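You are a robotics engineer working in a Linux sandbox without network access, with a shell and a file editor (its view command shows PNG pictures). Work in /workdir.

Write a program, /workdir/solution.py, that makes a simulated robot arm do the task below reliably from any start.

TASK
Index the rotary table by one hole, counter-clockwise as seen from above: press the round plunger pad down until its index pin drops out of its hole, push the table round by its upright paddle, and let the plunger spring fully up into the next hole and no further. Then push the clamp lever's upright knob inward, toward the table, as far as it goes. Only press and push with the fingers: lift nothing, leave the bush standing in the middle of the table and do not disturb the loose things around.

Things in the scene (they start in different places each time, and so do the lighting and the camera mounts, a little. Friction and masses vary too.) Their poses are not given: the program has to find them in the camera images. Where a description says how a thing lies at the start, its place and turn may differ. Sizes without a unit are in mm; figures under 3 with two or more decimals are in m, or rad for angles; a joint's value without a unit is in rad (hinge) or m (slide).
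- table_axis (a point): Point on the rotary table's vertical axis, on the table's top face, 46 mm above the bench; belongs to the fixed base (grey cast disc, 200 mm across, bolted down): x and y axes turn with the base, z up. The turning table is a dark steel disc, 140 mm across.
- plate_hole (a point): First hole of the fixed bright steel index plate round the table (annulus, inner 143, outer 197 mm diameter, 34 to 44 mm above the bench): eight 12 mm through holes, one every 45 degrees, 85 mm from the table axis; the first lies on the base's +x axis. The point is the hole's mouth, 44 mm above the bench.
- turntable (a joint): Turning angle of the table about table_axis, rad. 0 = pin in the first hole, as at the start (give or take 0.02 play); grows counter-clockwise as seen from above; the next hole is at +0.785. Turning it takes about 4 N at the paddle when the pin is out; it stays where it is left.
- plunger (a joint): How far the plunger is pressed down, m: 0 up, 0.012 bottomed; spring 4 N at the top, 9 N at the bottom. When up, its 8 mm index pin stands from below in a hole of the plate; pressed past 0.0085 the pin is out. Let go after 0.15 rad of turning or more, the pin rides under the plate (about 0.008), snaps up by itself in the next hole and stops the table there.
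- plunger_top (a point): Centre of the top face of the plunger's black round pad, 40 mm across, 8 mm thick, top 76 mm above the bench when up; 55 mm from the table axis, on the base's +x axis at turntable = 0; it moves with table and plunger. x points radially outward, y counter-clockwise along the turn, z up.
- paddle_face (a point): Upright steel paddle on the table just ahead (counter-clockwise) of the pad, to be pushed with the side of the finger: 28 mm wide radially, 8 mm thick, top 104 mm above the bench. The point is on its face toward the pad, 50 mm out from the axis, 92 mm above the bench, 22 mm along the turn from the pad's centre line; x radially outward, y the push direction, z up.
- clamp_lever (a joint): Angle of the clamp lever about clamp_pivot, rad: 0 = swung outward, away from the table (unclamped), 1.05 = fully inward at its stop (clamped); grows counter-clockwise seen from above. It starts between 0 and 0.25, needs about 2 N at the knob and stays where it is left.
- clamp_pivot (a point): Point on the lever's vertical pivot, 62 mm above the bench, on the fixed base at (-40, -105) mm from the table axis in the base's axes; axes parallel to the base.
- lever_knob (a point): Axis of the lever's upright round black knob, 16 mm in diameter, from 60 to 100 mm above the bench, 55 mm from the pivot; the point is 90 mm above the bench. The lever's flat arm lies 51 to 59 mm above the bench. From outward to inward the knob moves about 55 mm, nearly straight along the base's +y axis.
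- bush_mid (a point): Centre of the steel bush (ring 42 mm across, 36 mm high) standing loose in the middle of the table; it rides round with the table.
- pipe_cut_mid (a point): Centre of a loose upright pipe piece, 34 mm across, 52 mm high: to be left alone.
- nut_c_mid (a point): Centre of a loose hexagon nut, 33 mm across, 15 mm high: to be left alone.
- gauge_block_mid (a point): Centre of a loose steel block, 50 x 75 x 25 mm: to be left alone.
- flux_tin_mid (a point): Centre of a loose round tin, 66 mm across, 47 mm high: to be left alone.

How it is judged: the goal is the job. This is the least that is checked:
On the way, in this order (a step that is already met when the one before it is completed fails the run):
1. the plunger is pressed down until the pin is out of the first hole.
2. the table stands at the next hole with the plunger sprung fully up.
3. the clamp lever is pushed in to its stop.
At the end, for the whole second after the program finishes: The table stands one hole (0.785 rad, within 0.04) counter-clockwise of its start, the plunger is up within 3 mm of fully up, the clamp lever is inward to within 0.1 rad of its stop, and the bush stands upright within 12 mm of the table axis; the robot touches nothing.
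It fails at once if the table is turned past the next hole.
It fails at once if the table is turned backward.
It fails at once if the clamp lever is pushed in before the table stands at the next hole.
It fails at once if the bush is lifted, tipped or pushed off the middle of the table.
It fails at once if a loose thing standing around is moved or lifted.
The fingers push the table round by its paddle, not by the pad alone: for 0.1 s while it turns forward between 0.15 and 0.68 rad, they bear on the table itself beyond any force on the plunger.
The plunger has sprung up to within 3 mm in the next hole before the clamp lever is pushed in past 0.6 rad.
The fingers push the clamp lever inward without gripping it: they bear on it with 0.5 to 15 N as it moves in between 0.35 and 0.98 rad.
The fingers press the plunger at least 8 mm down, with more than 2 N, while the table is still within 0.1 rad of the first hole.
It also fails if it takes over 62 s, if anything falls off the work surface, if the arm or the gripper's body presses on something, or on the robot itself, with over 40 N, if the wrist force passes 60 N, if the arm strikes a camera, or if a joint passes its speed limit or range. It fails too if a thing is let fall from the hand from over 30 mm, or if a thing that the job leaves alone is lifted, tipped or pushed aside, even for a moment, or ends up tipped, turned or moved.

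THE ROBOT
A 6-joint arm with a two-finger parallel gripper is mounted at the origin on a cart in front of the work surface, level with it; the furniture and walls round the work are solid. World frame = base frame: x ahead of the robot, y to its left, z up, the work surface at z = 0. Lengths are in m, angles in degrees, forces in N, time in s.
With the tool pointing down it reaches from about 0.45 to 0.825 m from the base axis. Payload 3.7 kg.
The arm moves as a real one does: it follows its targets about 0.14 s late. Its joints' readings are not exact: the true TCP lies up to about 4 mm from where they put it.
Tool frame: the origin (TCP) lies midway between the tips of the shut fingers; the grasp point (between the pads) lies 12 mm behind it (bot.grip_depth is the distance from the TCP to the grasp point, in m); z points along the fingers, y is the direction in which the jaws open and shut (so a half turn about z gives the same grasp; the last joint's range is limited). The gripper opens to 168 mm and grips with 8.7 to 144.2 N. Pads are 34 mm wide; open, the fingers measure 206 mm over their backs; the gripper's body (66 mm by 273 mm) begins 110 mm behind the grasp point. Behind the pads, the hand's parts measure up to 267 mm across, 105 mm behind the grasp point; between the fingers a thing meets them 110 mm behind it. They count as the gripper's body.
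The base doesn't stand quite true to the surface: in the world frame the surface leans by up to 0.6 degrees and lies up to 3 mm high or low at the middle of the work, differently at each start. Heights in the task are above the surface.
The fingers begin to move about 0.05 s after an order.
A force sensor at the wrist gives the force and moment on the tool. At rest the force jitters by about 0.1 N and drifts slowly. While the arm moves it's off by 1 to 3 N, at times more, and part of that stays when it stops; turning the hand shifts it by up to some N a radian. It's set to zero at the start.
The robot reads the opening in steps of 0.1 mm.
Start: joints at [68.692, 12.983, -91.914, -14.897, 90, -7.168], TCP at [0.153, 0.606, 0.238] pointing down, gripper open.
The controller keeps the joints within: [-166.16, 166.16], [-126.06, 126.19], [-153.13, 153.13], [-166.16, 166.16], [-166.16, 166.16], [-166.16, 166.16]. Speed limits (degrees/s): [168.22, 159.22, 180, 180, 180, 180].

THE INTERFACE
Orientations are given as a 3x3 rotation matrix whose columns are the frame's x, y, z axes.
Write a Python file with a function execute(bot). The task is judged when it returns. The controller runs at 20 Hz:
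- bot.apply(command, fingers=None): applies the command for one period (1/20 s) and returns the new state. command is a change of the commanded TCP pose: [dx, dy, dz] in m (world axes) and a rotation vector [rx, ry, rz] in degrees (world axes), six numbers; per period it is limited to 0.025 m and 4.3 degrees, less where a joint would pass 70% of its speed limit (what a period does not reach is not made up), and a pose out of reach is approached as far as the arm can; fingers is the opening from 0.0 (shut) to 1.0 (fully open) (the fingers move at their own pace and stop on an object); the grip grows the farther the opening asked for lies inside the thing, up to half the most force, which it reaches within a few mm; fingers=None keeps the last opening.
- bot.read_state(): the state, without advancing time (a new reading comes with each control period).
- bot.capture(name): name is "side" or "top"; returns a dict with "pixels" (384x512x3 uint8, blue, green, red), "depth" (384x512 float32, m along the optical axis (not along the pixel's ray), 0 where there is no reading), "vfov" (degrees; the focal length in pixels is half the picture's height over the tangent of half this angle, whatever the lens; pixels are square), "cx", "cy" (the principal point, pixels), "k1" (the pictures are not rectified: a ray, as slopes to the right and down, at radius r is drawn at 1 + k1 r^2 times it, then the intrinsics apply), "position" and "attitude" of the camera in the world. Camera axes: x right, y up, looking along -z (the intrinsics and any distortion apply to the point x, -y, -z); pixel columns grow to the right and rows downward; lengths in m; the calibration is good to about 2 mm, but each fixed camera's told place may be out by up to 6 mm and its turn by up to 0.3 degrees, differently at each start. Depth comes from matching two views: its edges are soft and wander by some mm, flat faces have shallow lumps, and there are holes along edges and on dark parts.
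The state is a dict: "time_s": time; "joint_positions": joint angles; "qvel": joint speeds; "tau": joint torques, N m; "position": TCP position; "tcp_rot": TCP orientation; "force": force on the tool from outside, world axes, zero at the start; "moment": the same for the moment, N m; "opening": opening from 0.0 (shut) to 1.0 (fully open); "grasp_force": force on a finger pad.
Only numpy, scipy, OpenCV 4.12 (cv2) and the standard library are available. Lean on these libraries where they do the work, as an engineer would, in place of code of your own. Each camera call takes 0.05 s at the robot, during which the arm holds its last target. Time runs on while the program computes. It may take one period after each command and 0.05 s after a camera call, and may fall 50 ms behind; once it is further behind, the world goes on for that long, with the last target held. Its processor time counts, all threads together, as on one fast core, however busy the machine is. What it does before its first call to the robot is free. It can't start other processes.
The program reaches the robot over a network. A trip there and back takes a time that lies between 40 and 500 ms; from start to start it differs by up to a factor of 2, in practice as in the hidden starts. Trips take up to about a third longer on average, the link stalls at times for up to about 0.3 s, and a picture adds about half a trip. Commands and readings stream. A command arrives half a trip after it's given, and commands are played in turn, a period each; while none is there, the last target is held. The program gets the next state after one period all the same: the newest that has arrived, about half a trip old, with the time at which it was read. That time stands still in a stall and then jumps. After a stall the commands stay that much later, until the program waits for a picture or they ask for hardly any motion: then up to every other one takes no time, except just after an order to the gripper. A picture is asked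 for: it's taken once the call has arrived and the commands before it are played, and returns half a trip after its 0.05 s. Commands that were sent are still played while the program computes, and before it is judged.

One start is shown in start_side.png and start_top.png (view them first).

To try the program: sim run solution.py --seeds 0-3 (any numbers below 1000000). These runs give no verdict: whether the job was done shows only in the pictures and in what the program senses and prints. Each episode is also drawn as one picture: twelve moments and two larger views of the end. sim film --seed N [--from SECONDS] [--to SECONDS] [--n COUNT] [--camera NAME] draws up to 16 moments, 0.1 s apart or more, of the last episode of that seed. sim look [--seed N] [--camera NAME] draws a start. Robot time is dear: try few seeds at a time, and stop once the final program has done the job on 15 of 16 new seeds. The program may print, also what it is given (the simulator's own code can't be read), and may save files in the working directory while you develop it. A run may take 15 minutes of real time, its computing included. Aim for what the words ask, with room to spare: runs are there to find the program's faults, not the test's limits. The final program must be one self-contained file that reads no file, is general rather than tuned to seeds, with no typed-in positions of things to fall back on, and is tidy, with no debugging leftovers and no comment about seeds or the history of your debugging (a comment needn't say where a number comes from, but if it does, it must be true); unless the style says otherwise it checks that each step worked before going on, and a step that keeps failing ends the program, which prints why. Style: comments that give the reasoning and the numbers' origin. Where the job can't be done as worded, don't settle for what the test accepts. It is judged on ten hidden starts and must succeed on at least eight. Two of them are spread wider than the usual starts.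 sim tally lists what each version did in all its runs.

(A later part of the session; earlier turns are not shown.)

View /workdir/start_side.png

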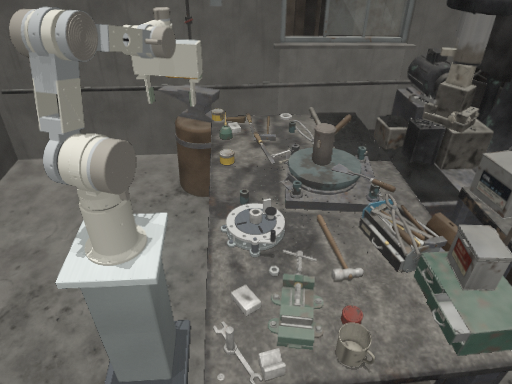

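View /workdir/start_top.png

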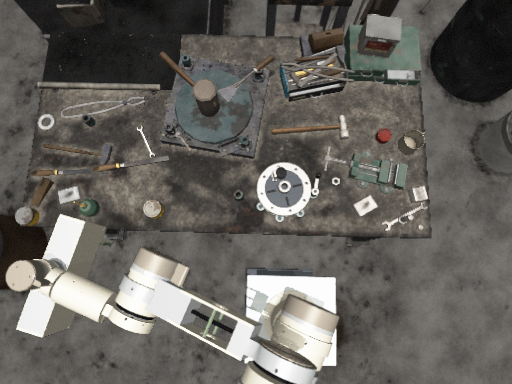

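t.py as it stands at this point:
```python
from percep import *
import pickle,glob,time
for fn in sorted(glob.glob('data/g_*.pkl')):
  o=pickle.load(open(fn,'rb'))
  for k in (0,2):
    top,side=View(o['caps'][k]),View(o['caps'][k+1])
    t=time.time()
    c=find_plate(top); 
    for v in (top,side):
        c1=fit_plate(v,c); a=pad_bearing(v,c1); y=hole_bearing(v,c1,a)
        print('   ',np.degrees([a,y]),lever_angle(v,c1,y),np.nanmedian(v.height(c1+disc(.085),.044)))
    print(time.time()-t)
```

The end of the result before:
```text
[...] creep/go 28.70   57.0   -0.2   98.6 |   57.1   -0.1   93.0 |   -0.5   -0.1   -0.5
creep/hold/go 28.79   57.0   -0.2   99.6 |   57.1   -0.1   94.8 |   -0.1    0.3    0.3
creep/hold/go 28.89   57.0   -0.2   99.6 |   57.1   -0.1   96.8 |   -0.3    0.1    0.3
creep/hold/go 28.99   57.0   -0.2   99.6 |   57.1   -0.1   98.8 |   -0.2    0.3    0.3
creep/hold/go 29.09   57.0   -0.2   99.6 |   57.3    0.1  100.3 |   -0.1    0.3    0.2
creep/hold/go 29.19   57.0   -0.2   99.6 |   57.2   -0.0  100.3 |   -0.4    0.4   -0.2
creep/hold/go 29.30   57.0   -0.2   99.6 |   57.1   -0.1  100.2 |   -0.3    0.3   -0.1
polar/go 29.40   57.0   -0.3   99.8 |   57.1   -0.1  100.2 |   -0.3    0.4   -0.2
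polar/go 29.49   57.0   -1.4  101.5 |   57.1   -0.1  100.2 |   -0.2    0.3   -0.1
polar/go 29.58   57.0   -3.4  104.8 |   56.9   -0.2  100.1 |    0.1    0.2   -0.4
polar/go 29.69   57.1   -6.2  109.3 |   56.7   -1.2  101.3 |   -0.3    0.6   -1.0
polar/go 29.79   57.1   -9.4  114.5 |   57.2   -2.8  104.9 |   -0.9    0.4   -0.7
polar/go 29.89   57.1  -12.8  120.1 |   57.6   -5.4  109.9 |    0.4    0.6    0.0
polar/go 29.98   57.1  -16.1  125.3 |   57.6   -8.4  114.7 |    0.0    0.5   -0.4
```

```bash
cd /workdir; cat > solution.py <<'E'
"""Index the rotary table by one hole, then push the clamp lever in.

The shut fingers are used as one flat-ended block.  The cameras find the
fixture, but their mounts and the arm's own readings can be out by a centimetre
together, so the place is refined by touch as the job goes on:

  1. touch the paddle (place along the turn), then the pad (height);
  2. press the pad and start the turn with the finger against the paddle;
  3. rise off the pad and push on by the paddle until the pin stops the table;
  4. touch the pad to check that it has sprung up;
  5. push the lever's knob along its arc to the stop;
  6. withdraw and check the result in the top picture.

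Units are m, rad, N and s.  "Base" coordinates are those of the fixture's base.
"""
from collections import deque

import cv2
import numpy as np
from scipy.ndimage import gaussian_filter1d, map_coordinates
from scipy.optimize import least_squares

# The fixture, from the task description.
PLATE_Z, PLATE_INNER, PLATE_OUTER = 0.044, 0.0715, 0.0985
HOLE_CIRCLE, HOLE_PITCH = 0.085, np.pi / 4
PIN_PLAY = 0.002 / HOLE_CIRCLE          # 8 mm pin in a 12 mm hole
TABLE_Z = 0.046
PAD_CIRCLE, PAD_Z = 0.055, 0.076
PADDLE_EDGE = np.array([0.064, 0.022])  # outer edge of its face: 50 + 28/2 mm out
PIVOT = np.array([-0.040, -0.105])
LEVER_LENGTH, LEVER_STOP, KNOB_RADIUS = 0.055, 1.05, 0.008
# The knob's chord runs along the base's y axis, so the swing is symmetric about x.
LEVER_OUTWARD = -LEVER_STOP / 2

# The robot, from its description.
PERIOD = 0.05
FINGER_BACK = 0.019     # TCP to a shut finger's back: (206 - 168) / 2 mm

# Measured on the robot: a reading trails its command by about 0.25 s, and rigid
# contact builds up about 12 N per mm.  Running into something at 4 mm/s thus
# adds some 12 N, so every stop that is meant to be met is met at about that pace.
LAG_PERIODS = 8
CREEP = 0.004
# Measured: the force wanders by under 1 N in slow moves, and the pad's spring
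# shows as a step of 3.7 N.  A touch is called between the two.
TOUCH = 2.3
STOP = 4.5              # rise over the running force that means a hard stop
BLOCKED = 12.0          # three times the 4 N that turning the table should take
COLLISION = 30.0        # half the wrist's limit

# Fingertip heights above the pad's top.
CLEAR = 0.045           # 17 mm over the paddle, the fixture's highest part
BESIDE_PADDLE = 0.011   # clears the pad before its height is known by touch
OVER_PAD = 0.006        # lets the pad spring fully up; 22 mm of paddle to push on
PRESSED = -0.011        # pin out at 8.5, bottomed at 12; the arm sags 0.5 mm short

TRIES = 3


class Failure(Exception):
    """A step did not work and the job cannot go on."""


def unit(angle):
    return np.stack([np.cos(angle), np.sin(angle)], axis=-1)


def turned(xy, angle):
    c, s = np.cos(angle), np.sin(angle)
    return np.asarray(xy) @ np.array([[c, s], [-s, c]])


def bearing(xy):
    return np.arctan2(xy[1], xy[0])


def wrapped(angle, period=2 * np.pi):
    return (angle + period / 2) % period - period / 2


# ---------------------------------------------------------------------- vision

class View:
    """A picture that is sampled at world points, so parallax and lens drop out."""

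    def __init__(self, shot):
        self.grey = cv2.cvtColor(shot["pixels"], cv2.COLOR_BGR2GRAY).astype(np.float32)
        self.depth = shot["depth"]
        self.position = np.asarray(shot["position"], float)
        self.axes = np.asarray(shot["attitude"]) * [1, -1, -1]   # right, down, ahead
        self.focal = self.grey.shape[0] / 2 / np.tan(np.radians(shot["vfov"]) / 2)
        self.principal = np.array([shot["cx"], shot["cy"]])
        self.k1 = shot["k1"]

    def _project(self, xy, z):
        """([rows, columns], depths) of the points xy at height z."""
        points = np.concatenate([xy, np.full(xy.shape[:-1] + (1,), z)], axis=-1)
        local = (points - self.position) @ self.axes
        slope = local[..., :2] / local[..., 2:]
        slope = slope * (1 + self.k1 * np.sum(slope ** 2, axis=-1, keepdims=True))
        pixel = self.principal + self.focal * slope
        return [pixel[..., 1], pixel[..., 0]], local[..., 2]

    def brightness(self, xy, z):
        return map_coordinates(self.grey, self._project(xy, z)[0], order=1, mode="nearest")

    def height(self, xy, z):
        """Height of what is seen on the rays to these points; z where depth is missing."""
        pixel, expected = self._project(xy, z)
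        depth = map_coordinates(self.depth, pixel, order=0)
        seen = self.position[2] + (z - self.position[2]) * depth / expected
        return np.where(depth > 0, seen, z)


def disc(radius):
    """Sample points spread over a disc."""
    return np.vstack([share * radius * unit(np.arange(n) * 2 * np.pi / n)
                      for share, n in ((0.3, 6), (0.65, 12), (1.0, 18))])


def find_plate(top):
    """Rough centre of the index plate: the best bright ring of its size in reach."""
    cell, half = 0.004, 28      # about a pixel; the template takes in a dark rim
    grid = np.stack(np.meshgrid(np.arange(0.2, 1.0, cell), np.arange(-0.7, 0.7, cell),
                                indexing="ij"), axis=-1)
    span = np.arange(-half, half + 1) * cell
    radius = np.hypot(*np.meshgrid(span, span))
    ring = ((radius > PLATE_INNER) & (radius < PLATE_OUTER)).astype(np.float32)
    score = cv2.matchTemplate(top.brightness(grid, PLATE_Z), ring, cv2.TM_CCOEFF_NORMED)
    _, best, _, (column, row) = cv2.minMaxLoc(score)
    if best < 0.45:             # measured: the plate scores about 0.8, clutter 0.3
        raise Failure(f"no index plate in the top picture (best match {best:.2f})")
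    return grid[row + half, column + half]


def fit_plate(view, centre):
    """Centre of the plate from both its edges, or None if they do not fit a ring."""
    rays = unit(np.arange(120) * 2 * np.pi / 120)
    # The first search is wide because the cameras disagree; the later ones are
    # narrow to keep the holes, 7.5 mm from either edge, out of them.
    for reach in (0.016, 0.012, 0.007, 0.005):
        offsets = np.arange(-reach, reach, 0.00025)
        points, radii = [], []
        for radius, sign in ((PLATE_INNER, 1), (PLATE_OUTER, -1)):
            profile = view.brightness(centre + rays[:, None] * (radius + offsets)[:, None], PLATE_Z)
            rise = sign * gaussian_filter1d(profile, 5, axis=1, order=1, mode="nearest")
            strong = rise.max(axis=1) >= 0.5 * np.median(rise.max(axis=1))
            edge = centre + rays * (radius + offsets[rise.argmax(axis=1)])[:, None]
            points.append(edge[strong])
            radii.append(np.full(strong.sum(), radius))
        points, radii = np.vstack(points), np.concatenate(radii)
        # A robust loss, as the pad, paddle and lever hide parts of the edges.
        fit = least_squares(lambda p: np.linalg.norm(points - p[:2], axis=1) - p[2] * radii,
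                            [*centre, 1.0], loss="cauchy", f_scale=0.001)
        centre = fit.x[:2]
    within_half_a_pixel = np.median(np.abs(fit.fun)) < 0.0018
    return centre if within_half_a_pixel and abs(fit.x[2] - 1) < 0.04 else None


def pad_hole(top, centre):
    """World bearing of the plate's hole at which the plunger's pad stands."""
    phases = np.radians(np.arange(0, 45, 0.25))
    holes = phases[:, None] + np.arange(8) * HOLE_PITCH
    spots = centre + HOLE_CIRCLE * unit(holes)[:, :, None] + disc(0.005)
    shade = np.sort(top.brightness(spots, PLATE_Z).mean(axis=2), axis=1)
    holes = holes[shade[:, 1:].mean(axis=1).argmin()]   # the darkest may be the pad
    # The pad is both black and raised; a shadow or the paddle is only one of these.
    spots = centre + PAD_CIRCLE * unit(holes)[:, None] + disc(0.015)
    shade = top.brightness(spots, PAD_Z).mean(axis=1)
    height = np.median(top.height(spots, PAD_Z), axis=1)
    dark = 1 - shade / np.median(shade)
    raised = (height - np.median(height)) / (PAD_Z - TABLE_Z)
    score = dark + raised
    if score.max() < 0.7:       # raised alone should give 1, the bare table 0
        raise Failure("the plunger's pad is not to be seen on the table")
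    return wrapped(holes[score.argmax()])


def locate_fixture(bot):
    """(Table axis in the world, turn of the base, height of the pad's top)."""
    top, side = View(bot.capture("top")), View(bot.capture("side"))
    centre = fit_plate(top, find_plate(top))
    if centre is None:
        raise Failure("the index plate's edges do not fit a ring")
    # Least squares over the rays to the centre and the plate's known height.  The
    # stated errors make a ray good to some 4 mm and the height to some 2.5 mm.
    normal = np.diag([0.0, 0.0, (4 / 2.5) ** 2])
    moment = normal @ [0.0, 0.0, PLATE_Z]
    for view, seen in ((top, centre), (side, fit_plate(side, centre))):
        if seen is not None:    # the top view will do alone
            ray = np.array([*seen, PLATE_Z]) - view.position
            across = np.eye(3) - np.outer(ray, ray) / (ray @ ray)
            normal = normal + across
            moment = moment + across @ view.position
    point = np.linalg.solve(normal, moment)
    return point[:2], pad_hole(top, centre), point[2] + PAD_Z - PLATE_Z


def inspect(bot, yaw):
    """Check table, lever and bush in the top picture, against the plate itself."""
    top = View(bot.capture("top"))
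    centre = fit_plate(top, find_plate(top))
    if centre is None:
        raise Failure("the index plate is not to be seen for the last check")
    # The pad tells the hole.  The finer angle comes from three dark radial slots
    # that the pictures show in the table, at quarter turns from the pad.
    angles = wrapped(pad_hole(top, centre) - yaw) + np.arange(-0.2, 0.2, 0.002)
    slots = unit(yaw + angles[:, None] + np.arange(1, 4) * np.pi / 2)
    spots = centre + slots[:, :, None] * np.linspace(0.038, 0.058, 10)[:, None]
    shade = top.brightness(spots, TABLE_Z).mean(axis=(1, 2))
    table = angles[gaussian_filter1d(shade, 12).argmin()]
    # Past half way the black knob stands out against the bright plate.
    angles = np.arange(0.0, 1.3, 0.01)
    knobs = centre + turned(PIVOT + LEVER_LENGTH * unit(LEVER_OUTWARD + angles), yaw)
    rim = KNOB_RADIUS * unit(np.arange(16) * np.pi / 8)
    contrast = (top.brightness(knobs[:, None] + 1.6 * rim, 0.085).mean(axis=1)
                - top.brightness(knobs[:, None] + disc(0.006), 0.085).mean(axis=1))
    lever = angles[contrast.argmax()]
    # The bush's top is a bright ring, 36 mm above the table.
    span = np.arange(-0.02, 0.0201, 0.001)
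    shifts = np.stack(np.meshgrid(span, span), axis=-1).reshape(-1, 2)
    ring = 0.017 * unit(np.arange(24) * np.pi / 12)
    shade = top.brightness(centre + shifts[:, None] + ring, TABLE_Z + 0.036).mean(axis=1)
    bush = np.linalg.norm(shifts[shade.argmax()])
    seen = f"table {table:.3f} rad, lever {lever:.2f} rad, bush {1e3 * bush:.0f} mm off the axis"
    if abs(table - HOLE_PITCH) > 0.04 or lever < LEVER_STOP - 0.1 or bush > 0.012:
        raise Failure(f"the last picture shows {seen}")
    print(f"done: {seen}")


def retried(look, *arguments):
    """Run a camera step, with new pictures if it fails."""
    for _ in range(TRIES - 1):
        try:
            return look(*arguments)
        except Failure as reason:
            print(f"looking again: {reason}")
    return look(*arguments)


# ---------------------------------------------------------------------- motion

class Arm:
    """The arm with its fingers shut and pointing down.

    A pose is (x, y, z, heading).  Heading is the bearing of the tool's x axis,
    so a finger's back faces heading + 90 degrees; a half turn makes no difference.
    """

    def __init__(self, bot):
        self.bot = bot
        self.state = bot.read_state()
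        self.target = self.pose
        self.fresh = True
        self.forces = deque([self.state["force"]], maxlen=5)
        self.zero = np.zeros(3)

    @property
    def pose(self):
        return np.array([*self.state["position"], bearing(self.state["tcp_rot"][:, 0])])

    @property
    def force(self):
        """Force since the last tare, over two readings so that one spike is no touch."""
        return np.mean(list(self.forces)[-2:], axis=0) - self.zero

    def tare(self):
        self.zero = np.median(self.forces, axis=0)

    def step(self, pose):
        change = pose - self.target
        change[3] = wrapped(change[3], np.pi)
        state = self.bot.apply([*change[:3], 0.0, 0.0, np.degrees(change[3])], 0.0)
        self.target = self.target + change
        self.fresh = state["time_s"] > self.state["time_s"]
        self.state = state
        if self.fresh:
            self.forces.append(state["force"])

    def wait(self, periods=LAG_PERIODS):
        """Hold the target for this many new readings."""
        while periods > 0:
            self.step(self.target)
            periods -= self.fresh

    def glide(self, pose, seconds):
        """Move smoothly through free space, in an arc round the robot's base."""
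        def polar(p):
            return np.array([np.hypot(p[0], p[1]), bearing(p), p[2], p[3]])

        start, end = polar(self.target), polar(pose)
        # Of the two like headings, the one nearer the arm's own keeps joint 6 mid-range.
        end[3] = end[1] + wrapped(end[3] - end[1], np.pi)
        steps = round(seconds / PERIOD)
        for share in (1 - np.cos(np.pi * np.arange(1, steps + 1) / steps)) / 2:
            radius, azimuth, z, heading = start + share * (end - start)
            self.step(np.array([*radius * unit(azimuth), z, heading]))
            if np.linalg.norm(self.state["force"]) > COLLISION:
                self.step(self.pose)
                raise Failure("the hand ran into something")

    def move(self, pose, seconds):
        """Glide and check the arrival: the controller drops what it cannot follow."""
        for _ in range(TRIES):
            self.glide(pose, seconds)
            self.wait()
            if np.abs(self.state["qvel"]).max() > 1.0:      # still catching up
                self.wait()
            error = self.pose - pose
            if np.linalg.norm(error[:3]) < 0.003 and abs(wrapped(error[3], np.pi)) < 0.02:
                self.tare()
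                return
            self.target, seconds = self.pose, 1.0
        raise Failure(f"the arm cannot reach {np.round(pose[:3], 3)}")

    def rise(self, z, seconds):
        """Go straight up, out of the fixture."""
        self.slide(np.array([*self.target[:2], z, self.target[3]]), seconds)

    def slide(self, pose, seconds):
        """A short straight move that only eases or keeps a contact."""
        change = pose - self.target
        change[3] = wrapped(change[3], np.pi)
        for goal in np.linspace(self.target, self.target + change, round(seconds / PERIOD) + 1)[1:]:
            self.step(goal)

    def feel(self, path, length, speed, load, limit, settle=True):
        """Follow path(0..1) until load() passes the limit.

        Returns the pose read at that moment, or None if nothing was met.  With
        settle, the watch goes on until the readings have caught up with the end.
        """
        share, waited = 0.0, 0
        while share < 1 or (settle and waited < LAG_PERIODS):
            if self.fresh:      # never advance blind while the link stalls
                waited += share >= 1
                share = min(1.0, share + speed * PERIOD / max(length, 1e-6))
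            self.step(path(share))
            if load() > limit:
                contact = self.pose
                self.step(contact)      # take back the lead that would build up force
                return contact
        return None

    def lower(self, z, speed, limit, settle=True):
        """Feel straight down to z."""
        start = self.target.copy()
        drop = np.array([0.0, 0.0, start[2] - z, 0.0])
        return self.feel(lambda share: start - share * drop, drop[2], speed,
                         lambda: self.force[2], limit, settle)


class Stroke:
    """The finger's back pushing a part round its hinge, turning along with it.

    Friction on the fingers measured close to 1, so a finger that slid along the
    part could jam it.  Turning with the part keeps the push square to its motion.
    `angle` is the part's joint angle; at angle 0 the finger's back touches
    `point` (world axes, from the hinge) and the hand has `heading`.
    """

    def __init__(self, arm, hinge, point, heading, inset=0.0):
        self.arm, self.hinge, self.heading = arm, hinge, heading
        self.offset = point - turned([inset, FINGER_BACK], heading)
        self.radius = np.linalg.norm(point)

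    def pose(self, angle, z, gap=0.0):
        """Pose that pushes the part at this angle, or stands a gap behind it."""
        offset = self.offset - turned([0.0, gap], self.heading)
        return np.array([*self.hinge + turned(offset, angle), z, self.heading + angle])

    def angle(self, pose):
        return wrapped(bearing(pose[:2] - self.hinge) - bearing(self.offset))

    def direction(self, angle):
        return unit(self.heading + angle + np.pi / 2)

    def load(self):
        """Force against the push."""
        return -self.arm.force[:2] @ self.direction(self.angle(self.arm.pose))

    def push(self, angle, z, speed, limit, settle=True):
        """Push on from the present target to this angle and height."""
        start = np.array([self.angle(self.arm.target), self.arm.target[2]])
        change = np.array([angle, z]) - start
        length = np.hypot(change[0] * self.radius, change[1])
        return self.arm.feel(lambda share: self.pose(*start + share * change), length,
                             speed, self.load, limit, settle)

    def push_to_stop(self, slow_from, give_up, speed, limit):
        """Push briskly, then creep until the force rises over what it ran at."""
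        z = self.arm.target[2]
        if self.angle(self.arm.target) < slow_from:
            contact = self.push(slow_from, z, speed, limit, settle=False)
            if contact is not None:
                return contact
            limit = max(self.load(), 0.0) + STOP
        return self.push(give_up, z, CREEP, limit)

    def back_off(self, contact, gap):
        pose = contact.copy()
        pose[:2] -= gap * self.direction(self.angle(contact))
        self.arm.slide(pose, 0.3)
        self.arm.wait()


# ------------------------------------------------------------------------- job

class Job:
    def __init__(self, arm, axis, yaw, pad_z):
        self.arm, self.yaw, self.pad_z = arm, yaw, pad_z
        # The hand leads the table by 5 degrees, so that it bears on the paddle's
        # outer edge: a known point, with the longest lever arm.  The TCP runs 5 mm
        # inside that edge: the 34 mm finger then covers most of the pad and passes
        # the bush by 22 mm, more than the cameras can be out.
        self.paddle = Stroke(arm, axis, turned(PADDLE_EDGE, yaw), yaw + np.radians(5), 0.005)

    def lower_beside(self, pose, name):
        """Come down to pose from just over the fixture, ready to meet a part's top."""
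        if self.arm.lower(pose[2], 0.012, STOP) is not None:
            raise Failure(f"the finger came down on something beside the {name}")
        self.arm.tare()

    def touch_paddle(self):
        """Find the paddle while the pin still holds the table, and correct the axis."""
        arm, paddle = self.arm, self.paddle
        gap = 0.020             # beyond camera and arm errors together
        z = self.pad_z + BESIDE_PADDLE
        arm.glide(paddle.pose(0.0, arm.target[2], gap), 2.5)
        arm.move(paddle.pose(0.0, self.pad_z + CLEAR, gap), 1.2)
        self.lower_beside(paddle.pose(0.0, z, gap), "paddle")
        contact = arm.feel(lambda share: paddle.pose(0.0, z, gap * (1 - 2 * share)),
                           2 * gap, 1.25 * CREEP, paddle.load, TOUCH)
        if contact is None:
            raise Failure("the paddle is not where the cameras put it")
        direction = paddle.direction(0.0)
        shift = (contact - paddle.pose(0.0, z))[:2] @ direction
        paddle.hinge = paddle.hinge + shift * direction
        paddle.back_off(contact, 0.002)
        print(f"paddle met {1e3 * shift:+.1f} mm from where it was seen")

    def touch_pad(self, deepest):
        """Height at which the finger meets the pad, or None if not above `deepest`."""
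        self.arm.tare()
        contact = self.arm.lower(deepest, 0.007, TOUCH)     # it yields, so no need to creep
        return None if contact is None else contact[2]

    def press_and_start_turn(self):
        """Press the pin out and turn far enough for it to ride under the plate."""
        arm, paddle = self.arm, self.paddle
        height = self.touch_pad(self.pad_z - 0.012)
        if height is None:
            raise Failure("the plunger's pad is not where the cameras put it")
        print(f"pad met {1e3 * (height - self.pad_z):+.1f} mm from where it was seen")
        self.pad_z = height
        # Close up to the paddle while the pin still holds.  With a gap left, the
        # pad's friction would drag the table along before the paddle was reached.
        arm.slide(paddle.pose(PIN_PLAY, height - 0.002), 0.5)
        if arm.lower(height + PRESSED, 0.008, 2 * BLOCKED) is not None:
            raise Failure("the plunger does not go down")
        # 0.28 rad is nearly twice the turn after which the pad may be let go.  If the
        # table resists, the pin is still in: use up the plunger's travel bit by bit.
        for extra in np.arange(TRIES) * 0.0007:
            arm.slide(paddle.pose(paddle.angle(arm.target), height + PRESSED - extra), 0.1)
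            depth = height - arm.pose[2]
            if paddle.push(0.28, arm.target[2], 0.010, 1.5 * BLOCKED, settle=False) is None:
                print(f"plunger pressed {1e3 * depth:.1f} mm, table turning")
                return
            arm.wait()
        raise Failure("the table does not turn with the plunger pressed")

    def finish_turn(self):
        """Let go of the pad and push the paddle until the pin stops the table."""
        arm, paddle = self.arm, self.paddle
        z = self.pad_z + OVER_PAD
        if paddle.push(0.38, z, 0.018, 1.5 * BLOCKED, settle=False) is not None:
            raise Failure("the table jams between the holes")
        # Only the radial error is left; 12 mm of it would move the stop by 0.13 rad.
        stop = HOLE_PITCH + PIN_PLAY
        for attempt in range(TRIES):
            contact = paddle.push_to_stop(stop - 0.14, stop + 0.2, 0.012, BLOCKED + 2 * attempt)
            if contact is None:
                raise Failure("the pin did not stop the table at the next hole")
            paddle.back_off(contact, 0.003)
            # In a hole the pad is back at its first height; under the plate, 8 mm lower.
            height = self.touch_pad(self.pad_z - 0.003)
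            arm.rise(z, 0.3)
            if height is not None:
                break
            arm.wait()
        else:
            raise Failure("the table stopped, but the plunger has not sprung up")
        # The stop is a second known touch, 45 degrees on from the first.  It gives the
        # axis's error across the first one's direction.
        direction, radial = paddle.direction(paddle.angle(contact)), unit(paddle.heading)
        shift = (contact - paddle.pose(stop, z))[:2] @ direction / (radial @ direction)
        paddle.hinge = paddle.hinge + shift * radial
        print(f"table stopped, pad {1e3 * (height - self.pad_z):+.1f} mm from its first "
              f"height, axis corrected by {1e3 * shift:+.1f} mm")

    def clamp(self):
        """Push the knob from beyond its most outward place to the stop."""
        arm = self.arm
        heading = self.yaw + LEVER_OUTWARD
        lever = Stroke(arm, self.paddle.hinge + turned(PIVOT, self.yaw),
                       turned([LEVER_LENGTH, -KNOB_RADIUS], heading), heading)
        # At the pad's height the tip is 17 mm over the lever's arm and the loose
        # things (52 mm at most), with 24 mm of knob to push on.
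        z, start = self.pad_z, -0.17        # 9 mm short of the knob at angle 0
        arm.rise(self.pad_z + CLEAR, 0.7)
        arm.move(lever.pose(start, self.pad_z + CLEAR), 2.0)
        self.lower_beside(lever.pose(start, z), "knob")
        for attempt in range(TRIES):
            # The limits stay under the 15 N that the lever may be pushed with.
            contact = lever.push_to_stop(LEVER_STOP - 0.12, LEVER_STOP + 0.2, 0.018, 7.0 + 2 * attempt)
            if contact is None:
                raise Failure("the finger did not meet the lever's stop")
            arm.wait(4)
            if lever.angle(contact) > LEVER_STOP - 0.07:
                lever.back_off(contact, 0.006)
                print(f"lever stopped at {lever.angle(contact):.2f} rad")
                return
        raise Failure(f"the lever sticks at {lever.angle(contact):.2f} rad")


def execute(bot):
    arm = Arm(bot)
    home = arm.pose
    try:
        axis, yaw, pad_z = retried(locate_fixture, bot)
        print(f"table axis at {np.round(axis, 3)}, base turned {np.degrees(yaw):.1f} degrees")
        job = Job(arm, axis, yaw, pad_z)
        job.touch_paddle()
        job.press_and_start_turn()
        job.finish_turn()
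        job.clamp()
        # The start pose is clear of everything and out of the top camera's way.
        arm.rise(job.pad_z + CLEAR, 0.6)
        arm.glide(np.array([*arm.target[:2], home[2], arm.target[3]]), 0.8)
        arm.glide(home, 2.5)
        retried(inspect, bot, yaw)
    except Failure as reason:
        print(f"stopped: {reason}")
        arm.rise(max(arm.target[2], PAD_Z + CLEAR), 1.5)    # leave nothing loaded
        arm.wait()
E
cat > t.py <<'E'
from solution import *
import pickle,glob,time
for fn in sorted(glob.glob('data/g_*.pkl')):
  o=pickle.load(open(fn,'rb'))
  class B:
    def capture(s,n): return o['caps'][n=='side']
  t=time.time(); r=locate_fixture(B()); print(r,time.time()-t)
  try: inspect(B(),r[1])
  except Failure as e: print(e)
E
python3 t.py && cat solution.py harness.txt > dev.py && sim run dev.py --seeds 0
```

```text
(array([0.45609967, 0.18568979]), np.float64(-0.27052603405912024), np.float64(0.07665988658553684)) 0.051746368408203125
the last picture shows table 0.000 rad, lever 0.55 rad, bush 3 mm off the axis
(array([0.43858719, 0.29772733]), np.float64(-0.16580627893946165), np.float64(0.07431457712657315)) 0.044481754302978516
the last picture shows table -0.012 rad, lever 0.18 rad, bush 1 mm off the axis
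seed 0: ran (47.43 s, 0.12 s of it while the program computed)
  peaks (forces smoothed over 0.04 s; joint_speed as a share of its limit): {'wrist_N': 24.83, 'joint_speed': 0.31}
  printed:
    table axis at [0.456 0.186], base turned -15.5 degrees
    paddle met -1.8 mm from where it was seen
    pad met -0.7 mm from where it was seen
    plunger pressed 8.5 mm, table turning
    table stopped, pad -0.0 mm from its first height, axis corrected by -2.0 mm
    lever stopped at 1.05 rad
    done: table 0.810 rad, lever 1.03 rad, bush 3 mm off the axis
    log 0.2056
seed 0 drawn, picture: /workdir/pics/film_5_0.png
1 run
```

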